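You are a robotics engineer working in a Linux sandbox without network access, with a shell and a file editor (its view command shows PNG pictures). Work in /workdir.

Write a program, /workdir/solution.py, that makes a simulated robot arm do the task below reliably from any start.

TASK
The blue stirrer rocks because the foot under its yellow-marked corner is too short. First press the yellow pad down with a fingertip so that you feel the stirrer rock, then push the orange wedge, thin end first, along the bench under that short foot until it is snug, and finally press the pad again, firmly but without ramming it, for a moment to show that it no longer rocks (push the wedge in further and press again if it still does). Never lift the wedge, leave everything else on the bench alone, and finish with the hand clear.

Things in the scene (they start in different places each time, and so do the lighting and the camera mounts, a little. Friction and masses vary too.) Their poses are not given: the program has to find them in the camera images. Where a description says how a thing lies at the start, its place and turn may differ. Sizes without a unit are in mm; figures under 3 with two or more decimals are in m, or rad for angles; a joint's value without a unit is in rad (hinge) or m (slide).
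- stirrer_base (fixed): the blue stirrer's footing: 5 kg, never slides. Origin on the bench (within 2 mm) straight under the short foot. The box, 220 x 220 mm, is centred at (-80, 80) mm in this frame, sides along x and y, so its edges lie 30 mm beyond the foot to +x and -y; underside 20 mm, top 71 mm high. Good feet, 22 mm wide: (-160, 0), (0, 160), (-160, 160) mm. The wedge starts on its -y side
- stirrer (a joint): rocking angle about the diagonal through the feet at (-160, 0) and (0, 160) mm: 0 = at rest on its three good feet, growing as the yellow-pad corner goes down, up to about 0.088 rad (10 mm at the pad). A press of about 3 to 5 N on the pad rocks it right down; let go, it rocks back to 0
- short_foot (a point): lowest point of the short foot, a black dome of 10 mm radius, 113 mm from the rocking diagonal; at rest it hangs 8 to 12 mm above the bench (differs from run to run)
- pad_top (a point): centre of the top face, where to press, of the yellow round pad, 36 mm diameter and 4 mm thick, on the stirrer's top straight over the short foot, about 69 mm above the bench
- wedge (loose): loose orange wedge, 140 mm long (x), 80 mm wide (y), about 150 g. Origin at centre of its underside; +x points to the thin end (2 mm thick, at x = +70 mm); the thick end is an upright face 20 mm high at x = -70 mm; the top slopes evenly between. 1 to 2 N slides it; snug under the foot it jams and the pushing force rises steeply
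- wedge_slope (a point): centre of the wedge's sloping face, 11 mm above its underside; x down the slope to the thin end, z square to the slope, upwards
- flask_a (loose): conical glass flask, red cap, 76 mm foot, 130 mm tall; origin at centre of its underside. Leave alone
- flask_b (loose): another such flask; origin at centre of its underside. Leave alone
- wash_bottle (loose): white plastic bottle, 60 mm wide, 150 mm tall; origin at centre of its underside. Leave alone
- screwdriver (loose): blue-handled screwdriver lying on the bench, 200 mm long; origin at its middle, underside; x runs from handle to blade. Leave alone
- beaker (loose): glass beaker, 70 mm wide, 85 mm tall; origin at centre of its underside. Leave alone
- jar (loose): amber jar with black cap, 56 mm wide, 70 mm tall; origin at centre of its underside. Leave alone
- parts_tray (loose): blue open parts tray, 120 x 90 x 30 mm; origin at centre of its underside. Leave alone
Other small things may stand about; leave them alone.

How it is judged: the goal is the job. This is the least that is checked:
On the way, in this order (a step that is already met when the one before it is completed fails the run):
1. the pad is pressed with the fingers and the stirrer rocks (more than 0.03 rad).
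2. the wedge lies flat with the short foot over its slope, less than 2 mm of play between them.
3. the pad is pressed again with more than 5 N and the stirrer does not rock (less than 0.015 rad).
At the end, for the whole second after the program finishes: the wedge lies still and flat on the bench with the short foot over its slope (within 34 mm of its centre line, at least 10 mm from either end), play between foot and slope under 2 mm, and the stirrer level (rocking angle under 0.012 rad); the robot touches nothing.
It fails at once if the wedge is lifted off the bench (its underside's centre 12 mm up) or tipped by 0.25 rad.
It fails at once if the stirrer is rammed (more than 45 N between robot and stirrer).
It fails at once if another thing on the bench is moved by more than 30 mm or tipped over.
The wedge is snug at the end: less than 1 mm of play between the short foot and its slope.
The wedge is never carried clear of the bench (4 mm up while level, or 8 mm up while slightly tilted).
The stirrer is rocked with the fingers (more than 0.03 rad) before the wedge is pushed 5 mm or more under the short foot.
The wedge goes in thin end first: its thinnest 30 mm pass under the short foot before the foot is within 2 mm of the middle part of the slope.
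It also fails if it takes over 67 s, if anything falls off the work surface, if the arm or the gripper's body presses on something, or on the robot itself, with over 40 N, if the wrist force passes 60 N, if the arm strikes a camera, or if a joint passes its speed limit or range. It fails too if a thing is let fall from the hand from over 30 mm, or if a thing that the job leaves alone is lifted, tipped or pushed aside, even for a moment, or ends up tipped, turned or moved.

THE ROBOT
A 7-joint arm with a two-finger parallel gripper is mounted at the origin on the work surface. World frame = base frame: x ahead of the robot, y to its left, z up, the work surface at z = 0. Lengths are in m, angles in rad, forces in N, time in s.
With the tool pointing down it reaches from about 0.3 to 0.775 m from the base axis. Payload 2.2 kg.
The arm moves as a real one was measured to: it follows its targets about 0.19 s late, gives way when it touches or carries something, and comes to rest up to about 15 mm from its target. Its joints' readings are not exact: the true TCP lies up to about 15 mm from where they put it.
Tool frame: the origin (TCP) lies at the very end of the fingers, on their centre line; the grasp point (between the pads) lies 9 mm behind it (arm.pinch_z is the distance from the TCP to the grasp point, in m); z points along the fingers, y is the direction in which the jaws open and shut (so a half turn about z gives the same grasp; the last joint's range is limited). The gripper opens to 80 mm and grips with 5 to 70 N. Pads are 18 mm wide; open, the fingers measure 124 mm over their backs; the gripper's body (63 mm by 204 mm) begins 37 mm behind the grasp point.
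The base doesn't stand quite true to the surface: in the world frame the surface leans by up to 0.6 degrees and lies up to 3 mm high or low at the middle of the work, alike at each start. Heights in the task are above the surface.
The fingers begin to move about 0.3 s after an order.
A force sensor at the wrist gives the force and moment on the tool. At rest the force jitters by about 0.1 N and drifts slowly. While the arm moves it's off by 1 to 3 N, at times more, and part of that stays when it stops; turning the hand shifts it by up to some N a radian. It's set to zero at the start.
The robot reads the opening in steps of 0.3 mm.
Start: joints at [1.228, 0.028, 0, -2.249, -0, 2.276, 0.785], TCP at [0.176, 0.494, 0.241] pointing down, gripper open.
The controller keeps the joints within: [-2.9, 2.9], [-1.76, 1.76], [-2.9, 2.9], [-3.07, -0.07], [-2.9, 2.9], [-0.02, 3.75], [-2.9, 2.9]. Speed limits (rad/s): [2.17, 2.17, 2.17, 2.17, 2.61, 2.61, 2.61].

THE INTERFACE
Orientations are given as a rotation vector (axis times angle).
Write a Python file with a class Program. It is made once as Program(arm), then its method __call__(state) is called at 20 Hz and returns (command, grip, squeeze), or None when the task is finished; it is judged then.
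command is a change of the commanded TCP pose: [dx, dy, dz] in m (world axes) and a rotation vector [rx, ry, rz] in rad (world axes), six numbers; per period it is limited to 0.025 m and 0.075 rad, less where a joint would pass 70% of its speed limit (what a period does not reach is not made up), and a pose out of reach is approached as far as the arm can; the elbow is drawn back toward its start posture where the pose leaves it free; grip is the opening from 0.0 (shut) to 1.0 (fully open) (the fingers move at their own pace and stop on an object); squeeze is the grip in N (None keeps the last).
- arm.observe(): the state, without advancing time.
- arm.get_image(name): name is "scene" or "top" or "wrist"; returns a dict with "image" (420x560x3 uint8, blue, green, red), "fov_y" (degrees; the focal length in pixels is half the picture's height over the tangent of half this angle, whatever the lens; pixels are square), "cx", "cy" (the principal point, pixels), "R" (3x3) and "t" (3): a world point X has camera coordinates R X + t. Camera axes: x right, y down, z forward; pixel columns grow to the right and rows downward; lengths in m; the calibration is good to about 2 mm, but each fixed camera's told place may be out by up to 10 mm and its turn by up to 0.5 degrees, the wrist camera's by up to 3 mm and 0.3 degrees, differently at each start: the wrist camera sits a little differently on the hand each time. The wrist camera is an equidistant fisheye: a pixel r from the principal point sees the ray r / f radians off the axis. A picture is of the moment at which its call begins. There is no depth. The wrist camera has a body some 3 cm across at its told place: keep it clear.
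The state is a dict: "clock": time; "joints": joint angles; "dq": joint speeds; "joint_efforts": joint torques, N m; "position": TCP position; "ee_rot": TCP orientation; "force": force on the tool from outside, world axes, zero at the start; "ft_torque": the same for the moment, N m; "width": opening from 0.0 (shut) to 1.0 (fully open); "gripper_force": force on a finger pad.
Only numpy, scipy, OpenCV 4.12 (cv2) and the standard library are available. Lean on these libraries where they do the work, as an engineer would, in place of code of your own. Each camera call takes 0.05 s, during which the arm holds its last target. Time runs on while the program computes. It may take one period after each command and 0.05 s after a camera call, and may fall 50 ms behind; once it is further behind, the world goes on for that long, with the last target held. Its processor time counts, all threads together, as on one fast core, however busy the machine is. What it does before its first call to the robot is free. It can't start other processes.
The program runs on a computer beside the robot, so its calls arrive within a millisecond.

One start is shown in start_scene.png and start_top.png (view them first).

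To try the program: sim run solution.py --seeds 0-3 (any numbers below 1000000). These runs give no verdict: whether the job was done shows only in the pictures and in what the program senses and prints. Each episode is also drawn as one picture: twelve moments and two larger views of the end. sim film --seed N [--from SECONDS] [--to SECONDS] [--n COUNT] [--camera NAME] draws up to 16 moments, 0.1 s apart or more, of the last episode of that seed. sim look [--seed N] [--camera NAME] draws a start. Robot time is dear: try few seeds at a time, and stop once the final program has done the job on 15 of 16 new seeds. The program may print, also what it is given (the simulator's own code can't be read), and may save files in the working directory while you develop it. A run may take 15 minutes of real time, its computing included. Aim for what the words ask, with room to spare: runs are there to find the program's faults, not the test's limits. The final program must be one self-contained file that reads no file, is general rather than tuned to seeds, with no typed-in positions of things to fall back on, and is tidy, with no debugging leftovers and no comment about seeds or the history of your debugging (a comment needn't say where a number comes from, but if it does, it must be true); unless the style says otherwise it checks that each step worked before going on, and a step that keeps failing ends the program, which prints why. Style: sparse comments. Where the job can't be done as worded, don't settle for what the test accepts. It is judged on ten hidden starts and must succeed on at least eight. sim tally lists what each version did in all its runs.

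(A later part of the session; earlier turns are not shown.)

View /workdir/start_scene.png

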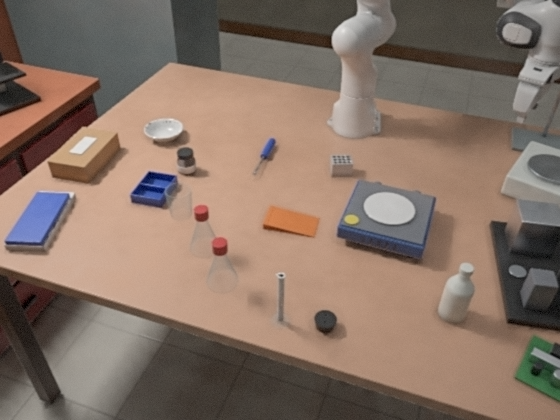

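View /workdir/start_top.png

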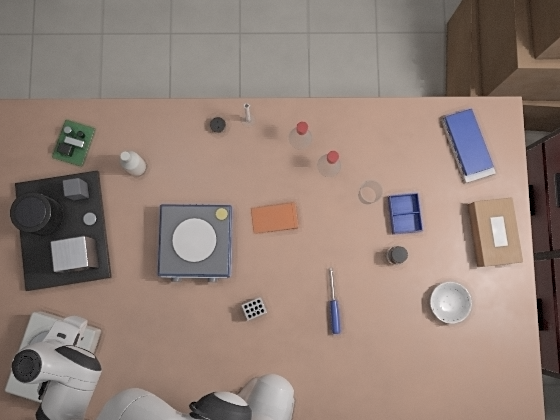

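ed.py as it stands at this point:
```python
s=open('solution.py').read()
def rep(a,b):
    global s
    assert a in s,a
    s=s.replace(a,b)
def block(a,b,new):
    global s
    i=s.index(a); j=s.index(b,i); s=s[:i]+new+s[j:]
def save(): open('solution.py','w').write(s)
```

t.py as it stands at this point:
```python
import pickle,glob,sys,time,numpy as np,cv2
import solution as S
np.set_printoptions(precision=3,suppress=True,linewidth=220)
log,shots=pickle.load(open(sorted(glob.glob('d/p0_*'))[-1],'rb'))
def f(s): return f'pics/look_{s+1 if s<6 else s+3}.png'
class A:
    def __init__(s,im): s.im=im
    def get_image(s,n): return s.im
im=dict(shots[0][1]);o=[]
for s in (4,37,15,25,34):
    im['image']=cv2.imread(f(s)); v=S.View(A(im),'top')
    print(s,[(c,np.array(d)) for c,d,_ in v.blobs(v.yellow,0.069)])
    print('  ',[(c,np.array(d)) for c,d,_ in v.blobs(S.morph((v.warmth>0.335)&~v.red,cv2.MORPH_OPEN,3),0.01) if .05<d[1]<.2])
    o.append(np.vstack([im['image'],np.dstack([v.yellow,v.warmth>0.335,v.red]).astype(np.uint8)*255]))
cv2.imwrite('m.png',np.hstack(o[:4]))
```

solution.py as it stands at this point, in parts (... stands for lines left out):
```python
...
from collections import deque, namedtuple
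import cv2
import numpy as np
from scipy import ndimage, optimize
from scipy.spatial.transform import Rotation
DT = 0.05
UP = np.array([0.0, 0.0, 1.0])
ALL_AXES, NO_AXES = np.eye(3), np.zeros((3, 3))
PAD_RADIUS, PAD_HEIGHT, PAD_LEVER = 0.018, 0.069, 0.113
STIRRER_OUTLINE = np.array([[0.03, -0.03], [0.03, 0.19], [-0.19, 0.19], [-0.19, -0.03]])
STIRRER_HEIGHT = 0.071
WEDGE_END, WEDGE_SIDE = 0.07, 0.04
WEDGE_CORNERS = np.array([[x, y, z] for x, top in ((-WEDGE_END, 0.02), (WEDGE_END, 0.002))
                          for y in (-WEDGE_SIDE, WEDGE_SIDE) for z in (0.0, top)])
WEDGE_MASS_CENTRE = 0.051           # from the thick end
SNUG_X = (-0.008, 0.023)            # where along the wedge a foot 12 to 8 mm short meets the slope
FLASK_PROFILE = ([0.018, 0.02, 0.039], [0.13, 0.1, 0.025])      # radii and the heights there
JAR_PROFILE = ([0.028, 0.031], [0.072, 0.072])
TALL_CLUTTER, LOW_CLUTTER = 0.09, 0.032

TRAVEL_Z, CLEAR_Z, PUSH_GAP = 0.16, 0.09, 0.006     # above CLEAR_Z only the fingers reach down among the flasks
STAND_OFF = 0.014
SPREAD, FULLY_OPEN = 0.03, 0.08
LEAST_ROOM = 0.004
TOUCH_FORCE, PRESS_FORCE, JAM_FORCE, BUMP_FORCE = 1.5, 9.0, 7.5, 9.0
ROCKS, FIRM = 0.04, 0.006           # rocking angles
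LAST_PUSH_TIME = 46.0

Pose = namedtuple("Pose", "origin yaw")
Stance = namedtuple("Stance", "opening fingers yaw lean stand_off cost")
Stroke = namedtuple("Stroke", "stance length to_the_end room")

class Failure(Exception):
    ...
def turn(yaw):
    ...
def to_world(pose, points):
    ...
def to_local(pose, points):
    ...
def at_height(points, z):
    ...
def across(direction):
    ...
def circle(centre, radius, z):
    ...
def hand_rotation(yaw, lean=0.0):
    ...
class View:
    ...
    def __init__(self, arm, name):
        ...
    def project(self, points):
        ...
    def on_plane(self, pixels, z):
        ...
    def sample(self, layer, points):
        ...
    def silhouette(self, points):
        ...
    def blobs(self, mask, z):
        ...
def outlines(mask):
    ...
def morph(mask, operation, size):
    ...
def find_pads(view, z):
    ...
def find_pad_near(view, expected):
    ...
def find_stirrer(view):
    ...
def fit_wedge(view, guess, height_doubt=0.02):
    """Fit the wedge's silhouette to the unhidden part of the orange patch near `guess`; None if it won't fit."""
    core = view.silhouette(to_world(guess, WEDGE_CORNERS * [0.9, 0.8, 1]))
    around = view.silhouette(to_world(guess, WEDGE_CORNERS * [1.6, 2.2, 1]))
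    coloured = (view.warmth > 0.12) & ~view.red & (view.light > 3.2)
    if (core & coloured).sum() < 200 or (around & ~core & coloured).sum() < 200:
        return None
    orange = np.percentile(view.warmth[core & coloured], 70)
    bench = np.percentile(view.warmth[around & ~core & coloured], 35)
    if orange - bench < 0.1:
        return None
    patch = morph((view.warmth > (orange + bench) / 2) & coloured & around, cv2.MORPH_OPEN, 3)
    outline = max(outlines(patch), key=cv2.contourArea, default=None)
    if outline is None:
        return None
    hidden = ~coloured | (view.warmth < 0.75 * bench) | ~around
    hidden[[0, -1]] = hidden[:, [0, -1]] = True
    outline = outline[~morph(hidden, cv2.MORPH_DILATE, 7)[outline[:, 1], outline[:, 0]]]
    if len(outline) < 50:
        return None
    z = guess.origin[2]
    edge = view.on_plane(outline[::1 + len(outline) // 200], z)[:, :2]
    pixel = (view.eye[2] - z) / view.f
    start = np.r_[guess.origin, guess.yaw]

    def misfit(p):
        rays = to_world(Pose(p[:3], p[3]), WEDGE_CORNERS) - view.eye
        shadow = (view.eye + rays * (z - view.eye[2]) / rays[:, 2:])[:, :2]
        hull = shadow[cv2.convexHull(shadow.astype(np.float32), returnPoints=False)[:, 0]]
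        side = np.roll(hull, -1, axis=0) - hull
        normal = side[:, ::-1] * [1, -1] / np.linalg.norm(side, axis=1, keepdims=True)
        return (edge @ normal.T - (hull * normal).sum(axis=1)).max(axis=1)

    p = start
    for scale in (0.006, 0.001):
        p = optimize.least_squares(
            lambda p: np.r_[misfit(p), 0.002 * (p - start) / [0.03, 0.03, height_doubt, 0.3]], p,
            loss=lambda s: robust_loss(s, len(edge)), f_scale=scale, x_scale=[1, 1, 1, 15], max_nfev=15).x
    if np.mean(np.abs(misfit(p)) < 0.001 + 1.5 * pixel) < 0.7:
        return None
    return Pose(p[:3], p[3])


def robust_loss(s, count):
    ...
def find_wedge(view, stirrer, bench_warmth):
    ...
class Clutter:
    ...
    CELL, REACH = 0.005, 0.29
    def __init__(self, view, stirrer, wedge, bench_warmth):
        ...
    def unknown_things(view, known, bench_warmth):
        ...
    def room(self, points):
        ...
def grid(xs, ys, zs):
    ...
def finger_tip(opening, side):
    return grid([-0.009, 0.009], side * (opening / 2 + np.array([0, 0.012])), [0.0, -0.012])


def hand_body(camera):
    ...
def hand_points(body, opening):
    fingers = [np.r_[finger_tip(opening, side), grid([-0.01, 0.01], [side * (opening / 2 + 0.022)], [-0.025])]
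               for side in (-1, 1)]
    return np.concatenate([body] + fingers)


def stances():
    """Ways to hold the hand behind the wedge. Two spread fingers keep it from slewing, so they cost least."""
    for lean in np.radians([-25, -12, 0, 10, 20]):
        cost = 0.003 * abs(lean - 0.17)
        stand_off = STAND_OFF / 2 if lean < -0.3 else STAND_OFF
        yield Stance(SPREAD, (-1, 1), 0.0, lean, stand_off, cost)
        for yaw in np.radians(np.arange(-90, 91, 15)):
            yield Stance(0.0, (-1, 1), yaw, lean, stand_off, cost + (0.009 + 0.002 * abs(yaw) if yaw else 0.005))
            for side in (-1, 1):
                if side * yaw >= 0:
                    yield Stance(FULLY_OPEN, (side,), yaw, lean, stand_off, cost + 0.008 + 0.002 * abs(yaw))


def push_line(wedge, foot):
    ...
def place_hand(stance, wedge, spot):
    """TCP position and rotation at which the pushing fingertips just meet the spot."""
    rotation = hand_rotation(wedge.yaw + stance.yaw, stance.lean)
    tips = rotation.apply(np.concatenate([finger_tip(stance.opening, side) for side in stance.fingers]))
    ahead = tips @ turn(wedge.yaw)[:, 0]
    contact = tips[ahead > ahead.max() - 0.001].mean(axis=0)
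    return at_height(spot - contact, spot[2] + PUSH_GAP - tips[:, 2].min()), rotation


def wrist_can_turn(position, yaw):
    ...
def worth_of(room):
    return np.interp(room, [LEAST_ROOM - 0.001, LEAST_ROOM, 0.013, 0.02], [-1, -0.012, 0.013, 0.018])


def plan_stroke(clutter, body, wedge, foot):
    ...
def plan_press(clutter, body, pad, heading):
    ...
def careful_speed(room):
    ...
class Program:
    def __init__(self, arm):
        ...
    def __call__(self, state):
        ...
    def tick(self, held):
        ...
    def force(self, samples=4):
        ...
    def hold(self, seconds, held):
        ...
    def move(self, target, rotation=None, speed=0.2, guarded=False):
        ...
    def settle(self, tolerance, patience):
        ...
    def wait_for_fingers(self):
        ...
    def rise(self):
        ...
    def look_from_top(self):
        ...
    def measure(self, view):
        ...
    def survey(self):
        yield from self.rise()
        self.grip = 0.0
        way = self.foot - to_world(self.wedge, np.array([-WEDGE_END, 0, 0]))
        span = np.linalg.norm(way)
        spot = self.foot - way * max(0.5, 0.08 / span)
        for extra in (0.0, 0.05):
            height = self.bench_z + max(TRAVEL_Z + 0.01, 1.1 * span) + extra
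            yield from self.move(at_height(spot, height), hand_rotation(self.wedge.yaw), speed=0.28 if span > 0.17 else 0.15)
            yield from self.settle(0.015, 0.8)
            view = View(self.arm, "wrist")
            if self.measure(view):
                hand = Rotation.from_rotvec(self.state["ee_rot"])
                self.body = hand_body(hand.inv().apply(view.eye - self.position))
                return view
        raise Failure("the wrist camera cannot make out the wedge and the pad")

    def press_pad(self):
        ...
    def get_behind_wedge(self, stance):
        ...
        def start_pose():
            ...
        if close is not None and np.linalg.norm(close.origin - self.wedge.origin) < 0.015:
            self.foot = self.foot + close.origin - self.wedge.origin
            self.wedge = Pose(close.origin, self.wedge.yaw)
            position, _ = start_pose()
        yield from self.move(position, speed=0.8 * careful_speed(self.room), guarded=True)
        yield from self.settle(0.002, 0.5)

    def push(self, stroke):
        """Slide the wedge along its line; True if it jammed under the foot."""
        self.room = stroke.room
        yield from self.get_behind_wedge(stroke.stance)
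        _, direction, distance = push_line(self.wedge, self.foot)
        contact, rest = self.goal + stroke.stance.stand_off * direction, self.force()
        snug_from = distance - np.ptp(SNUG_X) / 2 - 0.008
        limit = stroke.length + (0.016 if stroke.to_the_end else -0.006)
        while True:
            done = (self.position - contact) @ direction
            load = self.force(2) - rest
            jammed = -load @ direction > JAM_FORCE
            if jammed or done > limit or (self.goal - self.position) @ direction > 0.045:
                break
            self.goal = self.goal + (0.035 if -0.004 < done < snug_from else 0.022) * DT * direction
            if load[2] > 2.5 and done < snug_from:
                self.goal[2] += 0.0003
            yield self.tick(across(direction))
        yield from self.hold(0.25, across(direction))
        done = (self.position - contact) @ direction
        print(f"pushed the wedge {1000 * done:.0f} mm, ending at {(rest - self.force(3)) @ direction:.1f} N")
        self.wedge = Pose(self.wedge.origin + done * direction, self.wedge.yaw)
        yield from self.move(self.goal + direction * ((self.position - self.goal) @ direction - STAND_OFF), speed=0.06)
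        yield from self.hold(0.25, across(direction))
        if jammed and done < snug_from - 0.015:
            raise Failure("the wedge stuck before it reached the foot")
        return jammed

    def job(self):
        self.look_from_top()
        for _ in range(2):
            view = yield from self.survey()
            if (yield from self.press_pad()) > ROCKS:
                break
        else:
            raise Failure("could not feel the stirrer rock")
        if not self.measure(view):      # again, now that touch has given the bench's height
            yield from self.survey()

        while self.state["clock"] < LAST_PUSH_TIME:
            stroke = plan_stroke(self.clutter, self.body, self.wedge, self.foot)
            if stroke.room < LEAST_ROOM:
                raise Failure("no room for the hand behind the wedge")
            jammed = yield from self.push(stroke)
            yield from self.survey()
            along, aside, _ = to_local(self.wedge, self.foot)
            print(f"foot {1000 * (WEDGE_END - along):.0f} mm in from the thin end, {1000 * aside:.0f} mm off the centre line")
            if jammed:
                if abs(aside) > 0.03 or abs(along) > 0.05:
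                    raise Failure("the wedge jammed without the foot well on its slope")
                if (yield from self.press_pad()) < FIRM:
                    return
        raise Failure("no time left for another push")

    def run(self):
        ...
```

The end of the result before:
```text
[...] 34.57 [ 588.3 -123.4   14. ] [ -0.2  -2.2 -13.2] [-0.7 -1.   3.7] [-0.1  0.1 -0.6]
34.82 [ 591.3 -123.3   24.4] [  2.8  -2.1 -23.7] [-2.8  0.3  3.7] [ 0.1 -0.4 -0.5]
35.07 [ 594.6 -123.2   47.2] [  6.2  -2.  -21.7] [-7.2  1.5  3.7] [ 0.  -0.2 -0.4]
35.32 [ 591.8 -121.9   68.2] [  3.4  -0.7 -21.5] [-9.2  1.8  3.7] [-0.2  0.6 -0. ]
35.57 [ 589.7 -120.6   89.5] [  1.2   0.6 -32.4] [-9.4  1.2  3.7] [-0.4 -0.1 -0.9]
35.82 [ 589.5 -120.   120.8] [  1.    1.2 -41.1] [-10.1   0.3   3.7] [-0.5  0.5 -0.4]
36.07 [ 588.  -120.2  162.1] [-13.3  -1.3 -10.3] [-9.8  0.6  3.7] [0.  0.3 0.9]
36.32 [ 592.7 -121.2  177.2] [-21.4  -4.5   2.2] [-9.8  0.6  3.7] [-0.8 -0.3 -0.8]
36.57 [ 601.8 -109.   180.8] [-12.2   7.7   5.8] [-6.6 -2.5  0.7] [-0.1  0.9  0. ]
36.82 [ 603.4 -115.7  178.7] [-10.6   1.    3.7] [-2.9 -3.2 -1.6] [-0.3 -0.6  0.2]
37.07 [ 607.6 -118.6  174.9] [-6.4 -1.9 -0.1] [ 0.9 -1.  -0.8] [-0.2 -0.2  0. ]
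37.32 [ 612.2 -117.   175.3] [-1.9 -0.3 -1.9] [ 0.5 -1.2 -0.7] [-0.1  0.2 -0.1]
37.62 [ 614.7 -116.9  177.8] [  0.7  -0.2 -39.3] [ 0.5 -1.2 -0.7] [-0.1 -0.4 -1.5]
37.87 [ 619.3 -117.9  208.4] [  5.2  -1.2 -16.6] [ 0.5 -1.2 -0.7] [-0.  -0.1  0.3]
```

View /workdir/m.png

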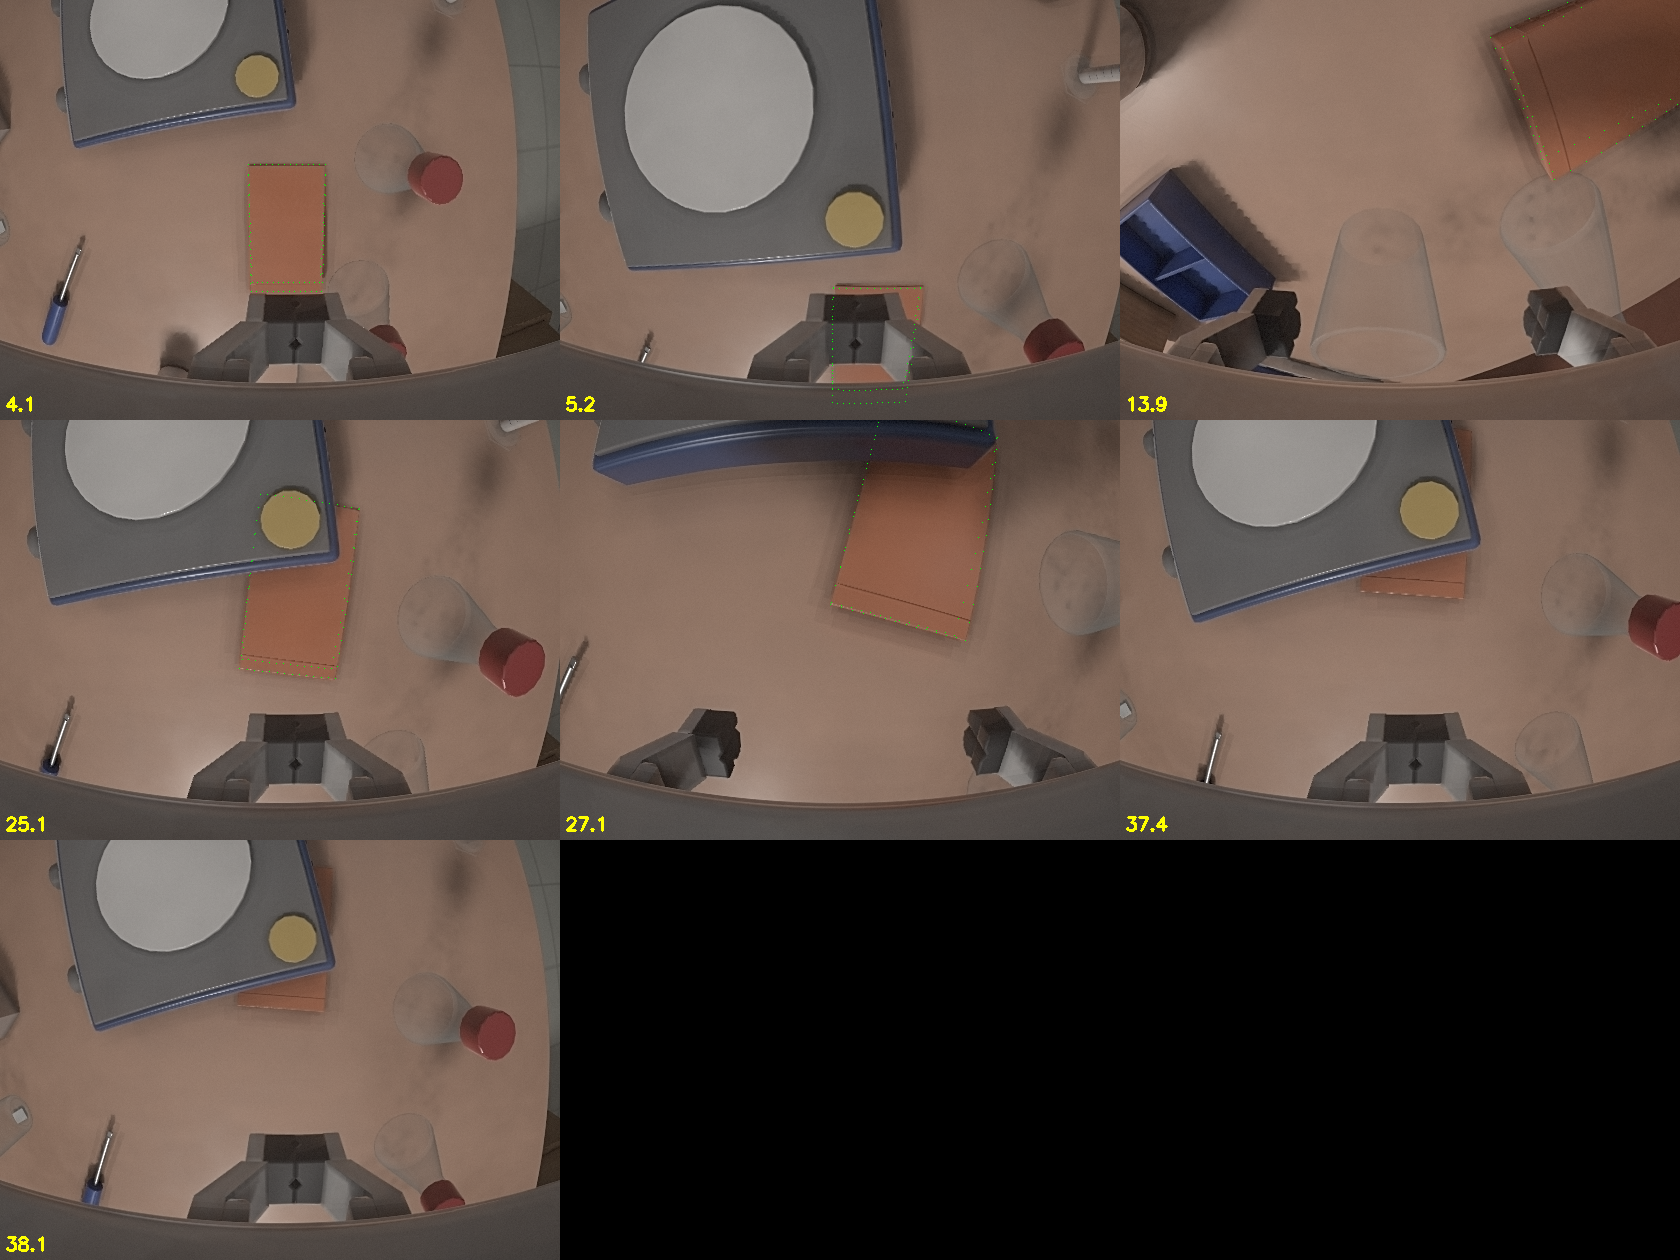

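```bash
cd /workdir; python3 - <<'E'
from ed import *
block("    core = view.silhouette(to_world(guess","    z = guess.origin[2]",'''    around = view.silhouette(to_world(guess, WEDGE_CORNERS * [1.6, 2.2, 1]))
    coloured = (view.warmth > 0.12) & (view.light > 3.2) & ~morph(view.red | view.yellow, cv2.MORPH_DILATE, 3)
    seen = view.warmth[around & coloured]
    if len(seen) < 500:
        return None
    split, _ = cv2.threshold((seen.clip(0, 1) * 255).astype(np.uint8), 0, 1, cv2.THRESH_OTSU)
    bench, orange = np.median(seen[seen * 255 < split + 1]), np.median(seen[seen * 255 >= split])
    if orange - bench < 0.1:
        return None
    patch = morph((view.warmth > (orange + bench) / 2) & coloured & around, cv2.MORPH_OPEN, 5)
    hidden = ~coloured | (view.warmth < 0.75 * bench) | ~around
    hidden[[0, -1]] = hidden[:, [0, -1]] = True
    outline = np.concatenate(outlines(patch) + [np.zeros((0, 2), int)])
    outline = outline[~morph(hidden, cv2.MORPH_DILATE, 7)[outline[:, 1], outline[:, 0]]]
    if len(outline) < 50:
        return None
''')
rep("spot[2] + PUSH_GAP - tips[:, 2].min()","spot[2] + PUSH_Z + 0.008 * max(0, -stance.lean)")
rep("CLEAR_Z, PUSH_GAP = 0.16, 0.09, 0.006","CLEAR_Z, PUSH_Z = 0.16, 0.09, 0.008")
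save()
E
cat > refit.py <<'E'
import pickle,glob,sys,numpy as np,cv2
import solution as S
np.set_printoptions(precision=1,suppress=True,linewidth=200)
class A:
    def __init__(s,im): s.im=im
    def get_image(s,n): return s.im
for fn in sorted(glob.glob('d/r_*')):
    log,shots=pickle.load(open(fn,'rb')); print(fn)
    for n,im,st,fit in shots:
        if fit and not (5<st['clock']<5.5):
            v=S.View(A(im),n); g=S.Pose(*fit[0]); r=S.fit_wedge(v,g,1e-4 if n=='top' or st['clock']>19 else 0.02)
            txt=''
            if r:
                p=S.find_pad_near(v,S.at_height(next(S.find_pads(v,0.069),np.zeros(3)),r.origin[2]+.069))
                if p is not None: txt=S.to_local(r,p)*1e3
            print('  %.1f'%st['clock'],r and (r.origin-g.origin)*1e3,r and round(np.degrees(r.yaw-g.yaw),1),'| old',fit[1] and (fit[1][0]-g.origin)*1e3,txt)
E
python3 refit.py
cat > t.py <<'E'
import pickle,glob,sys,time,numpy as np,cv2
import solution as S
np.set_printoptions(precision=0,suppress=True,linewidth=220)
log,shots=pickle.load(open(sorted(glob.glob('d/p0_*'))[-1],'rb'))
def f(s): return f'pics/look_{s+1 if s<6 else s+3}.png'
class A:
    def __init__(s,im): s.im=im
    def get_image(s,n): return s.im
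body=S.hand_body(np.array([0.066,-0.0045,-0.092]))
for s in range(46):
    im=dict(shots[0][1]); im['image']=cv2.imread(f(s)); P=S.Program(A(im)); P.look_from_top(); w=P.wedge
    v=S.View(A(im),'top'); spot,d,dist=S.push_line(w,P.foot)
    caps=[c for c,(a,b),_ in v.blobs(v.red,0.122) if 0.018<a and b<0.06 and np.linalg.norm(c-w.origin)<.4]
    gap=[min(np.linalg.norm(np.maximum(np.abs(S.to_local(w,c-d*q)[:2])-[.07,.04],0))-.038 for c in caps) for q in np.linspace(0,dist,10)]
    if min(gap)<0.03: print(s,np.array(gap)*1e3)
    if s==17:
        C=P.clutter; ij=np.argwhere(np.abs(C.height-0.072)<1e-4); c=S.at_height(ij.mean(0)*0.005,0)+C.corner; print('jar',S.to_local(w,c)*1e3)
        R=[]
        for st in S.stances():
            p,r=S.place_hand(st,w,spot); pts=p-st.stand_off*d+r.apply(S.hand_points(body,st.opening)); rm=C.room(pts[:,None]); R.append((rm.min(),st,S.hand_points(body,st.opening)[rm.argmin()]))
        R.sort(key=lambda x:-x[0])
        for r in R[:8]: print(round(r[0]*1e3,1),r[1][:2],np.degrees(r[1][2:4]),r[2]*1e3)
E
python3 t.py
```

```text
d/r_21862040.pkl
  0.1 [-1.3  2.1 -0. ] -0.6 | old [-1.7  1.  -0. ] [114.2  -7.5  69. ]
  4.2 [  5.9 -10.5   4.7] 1.0 | old [ 5.8 -9.6  7.2] [114.3  -5.4  69. ]
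  15.0 [-4.2  3.5 -7.6] -0.0 | old [-4.2  3.4 -6.8] 
  27.4 [ 5.  -5.9  0. ] -1.2 | old [ 4.2 -3.8  8.5] [ 4.  -0.6 69. ]
d/r_21869464.pkl
  0.1 [ 0.7  1.5 -0. ] -0.3 | old [1.7 1.2 0. ] [162.9  -5.2  69. ]
  4.3 [-1.3 -8.8  7.8] -0.6 | old [-1.1 -8.  10. ] [161.8  -4.8  69. ]
  16.1 [-3.3  5.3 -7.1] 1.1 | old [-3.6  5.3 -6.2] 
  25.6 [ 10.3 -10.9   0. ] -4.8 | old [ 9.9 -5.9 11.6] [85.  10.5 69. ]
  28.5 None None | old [ -4.2   3.9 -11.9] 
  40.8 [ 13.6 -16.8   0. ] -7.1 | old [ 13.6 -15.9   5.7] [ 3.9  9.2 69. ]
d/r_21893896.pkl
  0.1 [-0.2  0.4 -0. ] -0.9 | old [-0.2  0.4 -0. ] [155.   28.3  69. ]
  4.1 [ -7.6 -16.6   6.1] 0.4 | old [ -7.7 -16.7   5.6] [154.1  27.   69. ]
  13.9 [-4.8 10.2 -2.4] 2.0 | old [-5.4 10.5 -1.9] 
  25.1 [ 9.3 -5.7 -0. ] -6.7 | old [ 9.3 -5.6 -0. ] [50.2 17.2 69. ]
  27.1 [-4.  2. -0.] 0.3 | old [-3.7  2.  -1.1] 
  37.4 [ 4.5 -7.3 -0. ] -3.0 | old None [-8.7 -3.8 69. ]
  38.1 [ 4.5 -9.4 -0. ] -3.0 | old None [-8.7 -3.8 69. ]
d/r_21896014.pkl
  0.1 [ 0.9  0.4 -0. ] 1.0 | old [ 0.6 -0.2 -0. ] [124.3  -4.6  69. ]
  3.9 [ 16.  -19.2   4.9] 1.1 | old [ 16.  -19.3   4.3] [124.3  -5.6  69. ]
d/r_21902521.pkl
  0.1 [-0.2  0.6 -0. ] -1.9 | old [-0.2  0.7 -0. ] [153.1  28.7  69. ]
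  4.1 [  3.  -33.6   4.7] -0.1 | old [  3.  -33.7   4.3] [153.8  29.   69. ]
  13.7 [-0.2  8.3  0.8] 0.4 | old [-0.1  8.1  0.6] 
  23.2 [-5.4 -6.6 -0. ] 2.2 | old [-5.5 -6.6 -0. ] [80.1  4.3 69. ]
  25.2 [-6.7  0.5 -0. ] 0.7 | old [-6.2  0.7 -2.1] 
  36.1 [10.1 -5.  -0. ] -7.1 | old None [-12.6   0.9  69. ]
  36.9 [10.  -6.9 -0. ] -7.2 | old None [-12.6   1.1  69. ]
2 [29. 28. 29. 31. 33. 35. 37. 38. 40. 42.]
9 [ 8. 15. 25. 36. 39. 42. 46. 49. 52. 55.]
15 [65. 63. 61. 58. 50. 42. 37. 34. 32. 30.]
jar [-135.    4.   -0.]
4.1 (0.03, (-1, 1)) [  0. -25.] [-32.  -0. -46.]
4.1 (0.0, (-1, 1)) [  0. -25.] [-32.  -0. -46.]
3.9 (0.08, (1,)) [  0. -25.] [-32.  51. -46.]
3.6 (0.08, (-1,)) [  0. -25.] [-32. -51. -46.]
2.6 (0.08, (1,)) [ 15. -25.] [-9. 40.  0.]
1.7 (0.0, (-1, 1)) [ 15. -25.] [-32.  -0. -46.]
1.6 (0.0, (-1, 1)) [-15. -25.] [-32.  -0. -46.]
1.4 (0.08, (-1,)) [-15. -25.] [-32. -34. -46.]
25 [35. 33. 31. 29. 27. 25. 24. 22. 21. 22.]
28 [26. 25. 24. 23. 22. 21. 20. 19. 18. 17.]
32 [ 30.  33.  37.  40.  45.  53.  63.  75.  88. 100.]
36 [26. 26. 26. 27. 27. 28. 28. 28. 30. 35.]
```

```bash
cd /workdir; cat > reg.py <<'E'
import pickle,glob,sys,numpy as np,cv2
import solution as S
np.set_printoptions(precision=1,suppress=True,linewidth=200)
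class A:
    def __init__(s,im): s.im=im
    def get_image(s,n): return s.im
for fn in sorted(glob.glob('d/r_*')):
    log,shots=pickle.load(open(fn,'rb')); print(fn)
    top=[s for s in shots if s[0]=='top'][0][1]; P=S.Program(A(top)); P.look_from_top(); v=S.View(A(top),'top')
    caps=[c for c,(a,b),_ in v.blobs(v.red,0.122) if 0.018<a and b<0.06 and np.linalg.norm(c-P.wedge.origin)<.4]
    w0,f0=P.wedge,P.foot
    wr=[s for s in shots if s[0]=='wrist'][0][1]; v=S.View(A(wr),'wrist'); P.measure(v)
    b=lambda d:np.arctan2(d[1],d[0]); rot=b(P.foot-P.wedge.origin)-b(f0-w0.origin); print(' rot',np.degrees(rot).round(2),np.degrees(P.wedge.yaw-w0.yaw).round(2))
    for c,(a,bb),o in v.blobs(v.red,P.bench_z+0.13):
        if a>0.02:
            # far rim of the cap's top
            flat=v.on_plane(o,P.bench_z+0.13)[:,:2]; u=(c-v.eye)[:2]; u/=np.linalg.norm(u); ctr=c[:2]+u*((flat-c[:2])@u).max()-u*a/2
            k=min(caps,key=lambda k:np.linalg.norm(k[:2]-ctr))
            print('  cap w %.0f'%(a*1e3),'shift only',(k-f0+P.foot)[:2]*1e3-ctr*1e3,'with rot',(S.turn(rot)@(k-f0)+P.foot)[:2]*1e3-ctr*1e3)
E
python3 reg.py
```

```text
d/r_21862040.pkl
 rot 0.26 -0.79
  cap w 28 shift only [  1.8 -17.7] with rot [  2.8 -16.9]
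  cap w 34 shift only [ 2.2 -3.4] with rot [ 2.6 -2.5]
d/r_21869464.pkl
 rot 0.23 0.07
  cap w 34 shift only [ 0.7 -1.8] with rot [ 1.5 -1.5]
  cap w 34 shift only [ 1.6 -4.9] with rot [ 1.8 -4.4]
d/r_21893896.pkl
 rot 0.13 0.53
  cap w 35 shift only [ 1.9 -2.1] with rot [ 2.1 -1.9]
d/r_21896014.pkl
 rot 0.46 0.92
d/r_21902521.pkl
 rot -0.12 -0.15
  cap w 36 shift only [-2.1  2.4] with rot [-2.5  2.1]
  cap w 34 shift only [ 1.1 -0.7] with rot [ 1.  -1.1]
```

```bash
cd /workdir; python3 - <<'E'
from ed import *
rep("SNUG_X = (-0.008, 0.023)            # where along the wedge a foot 12 to 8 mm short meets the slope","SNUG_X = (-0.014, 0.022)            # where along the wedge the foot may be when it jams")
rep("STAND_OFF / 2 if lean < -0.3 else STAND_OFF","0.004 if lean < -0.3 else STAND_OFF       # leaning forward holds the tips back already")
rep("np.array([0, 0.012])","np.array([0, 0.008])")
rep("grid([-0.01, 0.01], [side * (opening / 2 + 0.022)], [-0.025])]","grid([-0.01, 0.01], [side * (opening / 2 + 0.013)], [0.0]),\n                     grid([-0.01, 0.01], [side * (opening / 2 + 0.022)], [-0.025])]")
rep("ROCKS, FIRM = 0.04, 0.006","ROCKS, FIRM = 0.04, 0.008")
block("        spot = self.foot - way * max","            yield from self.settle(0.015",'''        # Once the wedge is under the stirrer it is best seen from behind.
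        back, lean = (span / 2, 0.0) if span > 0.14 else (0.115, 0.26)
        for extra in (0.0, 0.05):
            spot = at_height(self.foot - back * way / span, self.bench_z + max(TRAVEL_Z + 0.01, 1.12 * span) + extra)
            speed = 0.28 if np.linalg.norm(spot - self.goal) > 0.3 else 0.15
            yield from self.move(spot, hand_rotation(self.wedge.yaw, lean), speed)
''')
rep("def push(self, stroke):","def push(self, stroke, jam_force):")
rep("direction > JAM_FORCE","direction > jam_force")
rep("""        while self.state["clock"] < LAST_PUSH_TIME:""","""        jam_force = JAM_FORCE
        while self.state["clock"] < LAST_PUSH_TIME:""")
rep("self.push(stroke)","self.push(stroke, jam_force)")
block("            if jammed:\n                if abs(aside)","        raise Failure(\"no time",'''            if along < -0.04 or (jammed and (abs(aside) > 0.03 or along > 0.05)):
                raise Failure("the foot is not well on the wedge's slope")
            if jammed:
                if (yield from self.press_pad()) < FIRM:
                    return
                jam_force = 2 * JAM_FORCE
''')
rep("[LEAST_ROOM - 0.001, LEAST_ROOM, 0.013, 0.02], [-1, -0.012, 0.013, 0.018]","[-0.003, LEAST_ROOM - 0.001, LEAST_ROOM, 0.013, 0.02], [-2, -1, -0.012, 0.013, 0.018]")
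save()
E
OMP_NUM_THREADS=1 python3 off.py | cut -d' ' -f1,7- | awk '{printf "%s\n",$0}'
cat solution.py wrap.py > dev.py; for s in 17 31 6 7; do sim run dev.py --seeds $s; done
```

```text
0 r0.63 press0  | op30 (-1, 1) y0 l0 len41 room23 | op30 (-1, 1) y0 l20 len138 room16
1 r0.67 press0  | op30 (-1, 1) y0 l-25 len31 room26 | op30 (-1, 1) y0 l10 len113 room14
2 r0.63 press20  | op80 (1,) y0 l10 len60 room23 | op80 (1,) y0 l20 len99 room22
3 r0.65 press0  | op80 (1,) y15 l0 len38 room25 | op80 (1,) y0 l20 len94 room22
4 r0.56 press-30  | op30 (-1, 1) y0 l10 len74 room29 | op80 (1,) y0 l20 len88 room22
5 r0.61 press0  | op30 (-1, 1) y0 l10 len129 room15
6 9.] r0.63 press0  | op0 (-1, 1) y60 l0 len100 room21 | op30 (-1, 1) y0 l10 len86 room14
7 r0.65 press0  | op30 (-1, 1) y0 l-25 len55 room16 | op30 (-1, 1) y0 l20 len92 room12
8 r0.67 press20  | op80 (1,) y0 l10 len81 room22 | op80 (1,) y0 l20 len95 room19
9 r0.69 press0  | op80 (1,) y60 l-25 len105 room14 | op80 (1,) y15 l10 len66 room15
10 press0  | op30 (-1, 1) y0 l10 len59 room27 | op0 (-1, 1) y15 l20 len97 room17
11 r0.60 press0  | op30 (-1, 1) y0 l10 len138 room15
12 press0  | op30 (-1, 1) y0 l-12 len56 room21 | op30 (-1, 1) y0 l20 len93 room24
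13 r0.60 press0  | op30 (-1, 1) y0 l20 len134 room21
14 7.] r0.65 press0  | op80 (1,) y0 l10 len114 room25 | op30 (-1, 1) y0 l20 len51 room16
15 press-40  | op80 (1,) y0 l-25 len61 room23 | op80 (1,) y0 l20 len100 room23
16 press0  | op80 (1,) y45 l0 len76 room24 | op80 (1,) y15 l20 len90 room19
17 r0.50 press0  | op30 (-1, 1) y0 l-25 len51 room7 | op30 (-1, 1) y0 l10 len87 room11
18 4.] r0.63 press0  | op80 (1,) y0 l10 len85 room26 | op30 (-1, 1) y0 l20 len99 room18
19 r0.58 press0  | op30 (-1, 1) y0 l20 len42 room14 | op80 (1,) y15 l20 len102 room22
20 press0  | op30 (-1, 1) y0 l10 len56 room62 | op80 (1,) y15 l20 len93 room18
21 r0.57 press0  | op30 (-1, 1) y0 l20 len167 room23
22 r0.73 press0  | op30 (-1, 1) y0 l-25 len47 room30 | op30 (-1, 1) y0 l20 len110 room12
23 r0.68 press0  | op80 (1,) y0 l10 len101 room23 | op30 (-1, 1) y0 l20 len64 room20
24 7.] r0.63 press0  | op30 (-1, 1) y0 l20 len159 room14
25 press0  | op80 (1,) y0 l-12 len36 room23 | op80 (1,) y0 l20 len89 room9
26 6.] r0.62 press0  | op30 (-1, 1) y0 l-25 len67 room20 | op30 (-1, 1) y0 l20 len107 room22
27 r0.60 press0  | op30 (-1, 1) y0 l20 len181 room24
28 r0.59 press20  | op30 (-1, 1) y0 l10 len27 room38 | op80 (1,) y15 l20 len103 room9
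29 press0  | op30 (-1, 1) y0 l20 len139 room23
30 r0.60 press0  | op30 (-1, 1) y0 l20 len176 room19
31 press0  | op80 (-1,) y-60 l10 len75 room25 | op80 (1,) y0 l20 len89 room23
32 r0.75 press0  | op80 (1,) y15 l-25 len79 room7 | op80 (1,) y0 l20 len93 room15
33 r0.58 press0  | op30 (-1, 1) y0 l20 len163 room19
34 r0.49 press0  | op30 (-1, 1) y0 l20 len155 room13
35 press0  | op30 (-1, 1) y0 l0 len40 room15 | op80 (1,) y15 l20 len97 room12
36 3.] r0.64 press0  | op80 (1,) y15 l10 len76 room21 | op80 (1,) y15 l10 len90 room7
37 r0.62 press30  | op30 (-1, 1) y0 l20 len146 room11
38 press0  | op80 (1,) y0 l10 len113 room47 | op30 (-1, 1) y0 l0 len22 room18 | op30 (-1, 1) y0 l20 len48 room17
39 r0.66 press0  | op80 (1,) y15 l-25 len60 room25 | op80 (1,) y15 l20 len99 room18
40 r0.52 press0  | op30 (-1, 1) y0 l20 len169 room23
41 r0.64 press0  | op30 (-1, 1) y0 l20 len179 room17
42 r0.75 press0  | op30 (-1, 1) y0 l20 len134 room15
43 press10  | op0 (-1, 1) y30 l0 len62 room21 | op80 (1,) y0 l20 len101 room23
44 r0.61 press0  | op30 (-1, 1) y0 l20 len137 room23
45 r0.58 press0  | op30 (-1, 1) y0 l10 len160 room12
seed 17: ran (13.1 s, 0.15 s of it while the program computed)
  peaks (forces smoothed over 0.04 s; joint_speed as a share of its limit): {'wrist_N': 13.19, 'joint_speed': 0.34}
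  printed:
      fit t=0.1 (array([ 437.3, -195.1,   -0. ]), array([ 0.9,  0.4, -0. ]), np.float64(1.0))
      fit t=3.8 (array([ 453.2, -214.8,    5.8]), array([ 15.9, -19.7,   5.8]), np.float64(0.8))
    pressed with 11.7 N: the stirrer gave 0.092 rad
      bench 5.8 -> 1.6 room 35 t=11.2
      fit t=5.1 (array([ 453. , -216.2,    1.7]), array([-0.2, -1.5,  0. ]), np.float64(0.1))
      plan 0.08 (-1,) 0 -25 len 63 room 4 False
    stopped: no room for the hand behind the wedge
    d/r_21922520.pkl
seed 17 drawn, picture: /workdir/pics/film_7_17.png
1 run
seed 31: ran (43.95 s, 0.2 s of it while the program computed)
  peaks (forces smoothed over 0.04 s; joint_speed as a share of its limit): {'wrist_N': 12.2, 'joint_speed': 0.47}
  printed:
      fit t=0.1 (array([ 640.8, -250.5,   -0. ]), array([ 0.5,  0.8, -0. ]), np.float64(-2.1))
      fit t=4.3 (array([ 627.7, -266.7,    8.1]), array([-13.1, -16.3,   8.1]), np.float64(0.3))
    pressed with 10.0 N: the stirrer gave 0.090 rad
      bench 8.1 -> 1.8 room 35 t=11.8
      fit t=5.4 (array([ 627.1, -268.2,    1.9]), array([-0.6, -1.4,  0. ]), np.float64(-0.2))
      plan 0.08 (-1,) -60 10 len 78 room 23 False
      fit t=14.7 (array([ 625.8, -264.4,    1.2]), array([-1.3,  3.8, -0.6]), np.float64(-0.1))
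    pushed the wedge 80 mm, ending at 0.6 N
      fit t=24.3 (array([ 634.4, -184.1,    1.9]), array([6.4, 0.4, 0. ]), np.float64(-5.2))
    foot -5 mm in from the thin end, -2 mm off the centre line
      plan 0.08 (1,) 0 20 len 89 room 22 True
      fit t=26.3 (array([ 628.9, -181.3,    0.9]), array([-5.6,  2.8, -1. ]), np.float64(0.6))
    pushed the wedge 60 mm, ending at 8.4 N
      fit t=35.6 (array([ 630.2, -127.3,    1.9]), array([ 3. , -5.5, -0. ]), np.float64(-3.8))
    foot 55 mm in from the thin end, 1 mm off the centre line
    pressed with 11.0 N: the stirrer gave 0.004 rad
      bench 1.9 -> 1.9 room 35 t=42.1
    done: the wedge is snug and the stirrer no longer rocks
    d/r_21928710.pkl
seed 31 drawn, picture: /workdir/pics/film_8_31.png
1 run
seed 6: ran (45.28 s, 0.23 s of it while the program computed)
  peaks (forces smoothed over 0.04 s; joint_speed as a share of its limit): {'wrist_N': 12.8, 'joint_speed': 0.56}
  printed:
      fit t=0.1 (array([ 564.8, -256.9,   -0. ]), array([ 2.6,  0.2, -0. ]), np.float64(-0.9))
      fit t=4.2 (array([ 564.2, -264.4,   10.6]), array([-0.5, -7.5, 10.6]), np.float64(-0.2))
    pressed with 10.9 N: the stirrer gave 0.092 rad
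      bench 10.6 -> 3.5 room 35 t=11.9
      fit t=5.4 (array([ 565. , -267.1,    3.5]), array([ 0.7, -2.7,  0. ]), np.float64(-0.0))
      plan 0.0 (-1, 1) 60 0 len 101 room 21 False
      fit t=14.6 (array([ 561.7, -259.6,    3.7]), array([-3.3,  7.5,  0.2]), np.float64(1.0))
    pushed the wedge 103 mm, ending at -0.1 N
      fit t=24.4 (array([ 573.7, -157.4,    3.5]), array([ 3.3, -0.1,  0. ]), np.float64(-0.6))
    foot 2 mm in from the thin end, 1 mm off the centre line
      plan 0.03 (-1, 1) 0 10 len 82 room 14 True
      fit t=26.3 (array([ 570.4, -154.4,    3.9]), array([-3.3,  3. ,  0.3]), np.float64(0.3))
    pushed the wedge 74 mm, ending at 8.9 N
      fit t=36.5 None
      fit t=37.3 (array([575.3, -90.3,   3.5]), array([-4.9, -9.7,  0. ]), np.float64(0.1))
    foot 73 mm in from the thin end, -4 mm off the centre line
    pressed with 11.6 N: the stirrer gave 0.003 rad
      bench 3.5 -> 3.5 room 35 t=43.5
    done: the wedge is snug and the stirrer no longer rocks
    d/r_21935558.pkl
seed 6 drawn, picture: /workdir/pics/film_9_6.png
1 run
seed 7: ran (40.93 s, 0.17 s of it while the program computed)
  peaks (forces smoothed over 0.04 s; joint_speed as a share of its limit): {'wrist_N': 13.05, 'joint_speed': 0.48}
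  printed:
      fit t=0.1 (array([634.3,  35.7,  -0. ]), array([ 0. ,  0.7, -0. ]), np.float64(-1.0))
      fit t=3.5 (array([638.1,  25.6,   4.5]), array([  3.7, -10.1,   4.5]), np.float64(0.6))
    pressed with 10.2 N: the stirrer gave 0.091 rad
      bench 4.5 -> -0.6 room 35 t=10.8
      fit t=4.5 (array([ 6.385e+02,  2.470e+01, -6.000e-01]), array([ 0.4, -0.8,  0. ]), np.float64(0.1))
      plan 0.03 (-1, 1) 0 -25 len 55 room 16 False
      fit t=13.2 (array([635.1,  30.1,   1.5]), array([-3.4,  5.4,  2.1]), np.float64(-0.0))
    pushed the wedge 57 mm, ending at -0.0 N
      fit t=20.8 (array([ 6.184e+02,  7.960e+01, -6.000e-01]), array([ 1.2, -4.3,  0. ]), np.float64(0.9))
    foot -7 mm in from the thin end, 9 mm off the centre line
      plan 0.03 (-1, 1) 0 20 len 91 room 14 True
      fit t=22.8 (array([612.7,  81.3,  -1.6]), array([-5.7,  1.7, -0.9]), np.float64(0.0))
    pushed the wedge 63 mm, ending at 8.7 N
      fit t=32.6 (array([594.3, 135.6,  -0.6]), array([-0.8, -6.6, -0. ]), np.float64(-0.0))
    foot 55 mm in from the thin end, -3 mm off the centre line
    pressed with 11.3 N: the stirrer gave 0.004 rad
      bench -0.6 -> -0.6 room 35 t=39.1
    done: the wedge is snug and the stirrer no longer rocks
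    d/r_21941432.pkl
seed 7 drawn, picture: /workdir/pics/film_10_7.png
1 run
```

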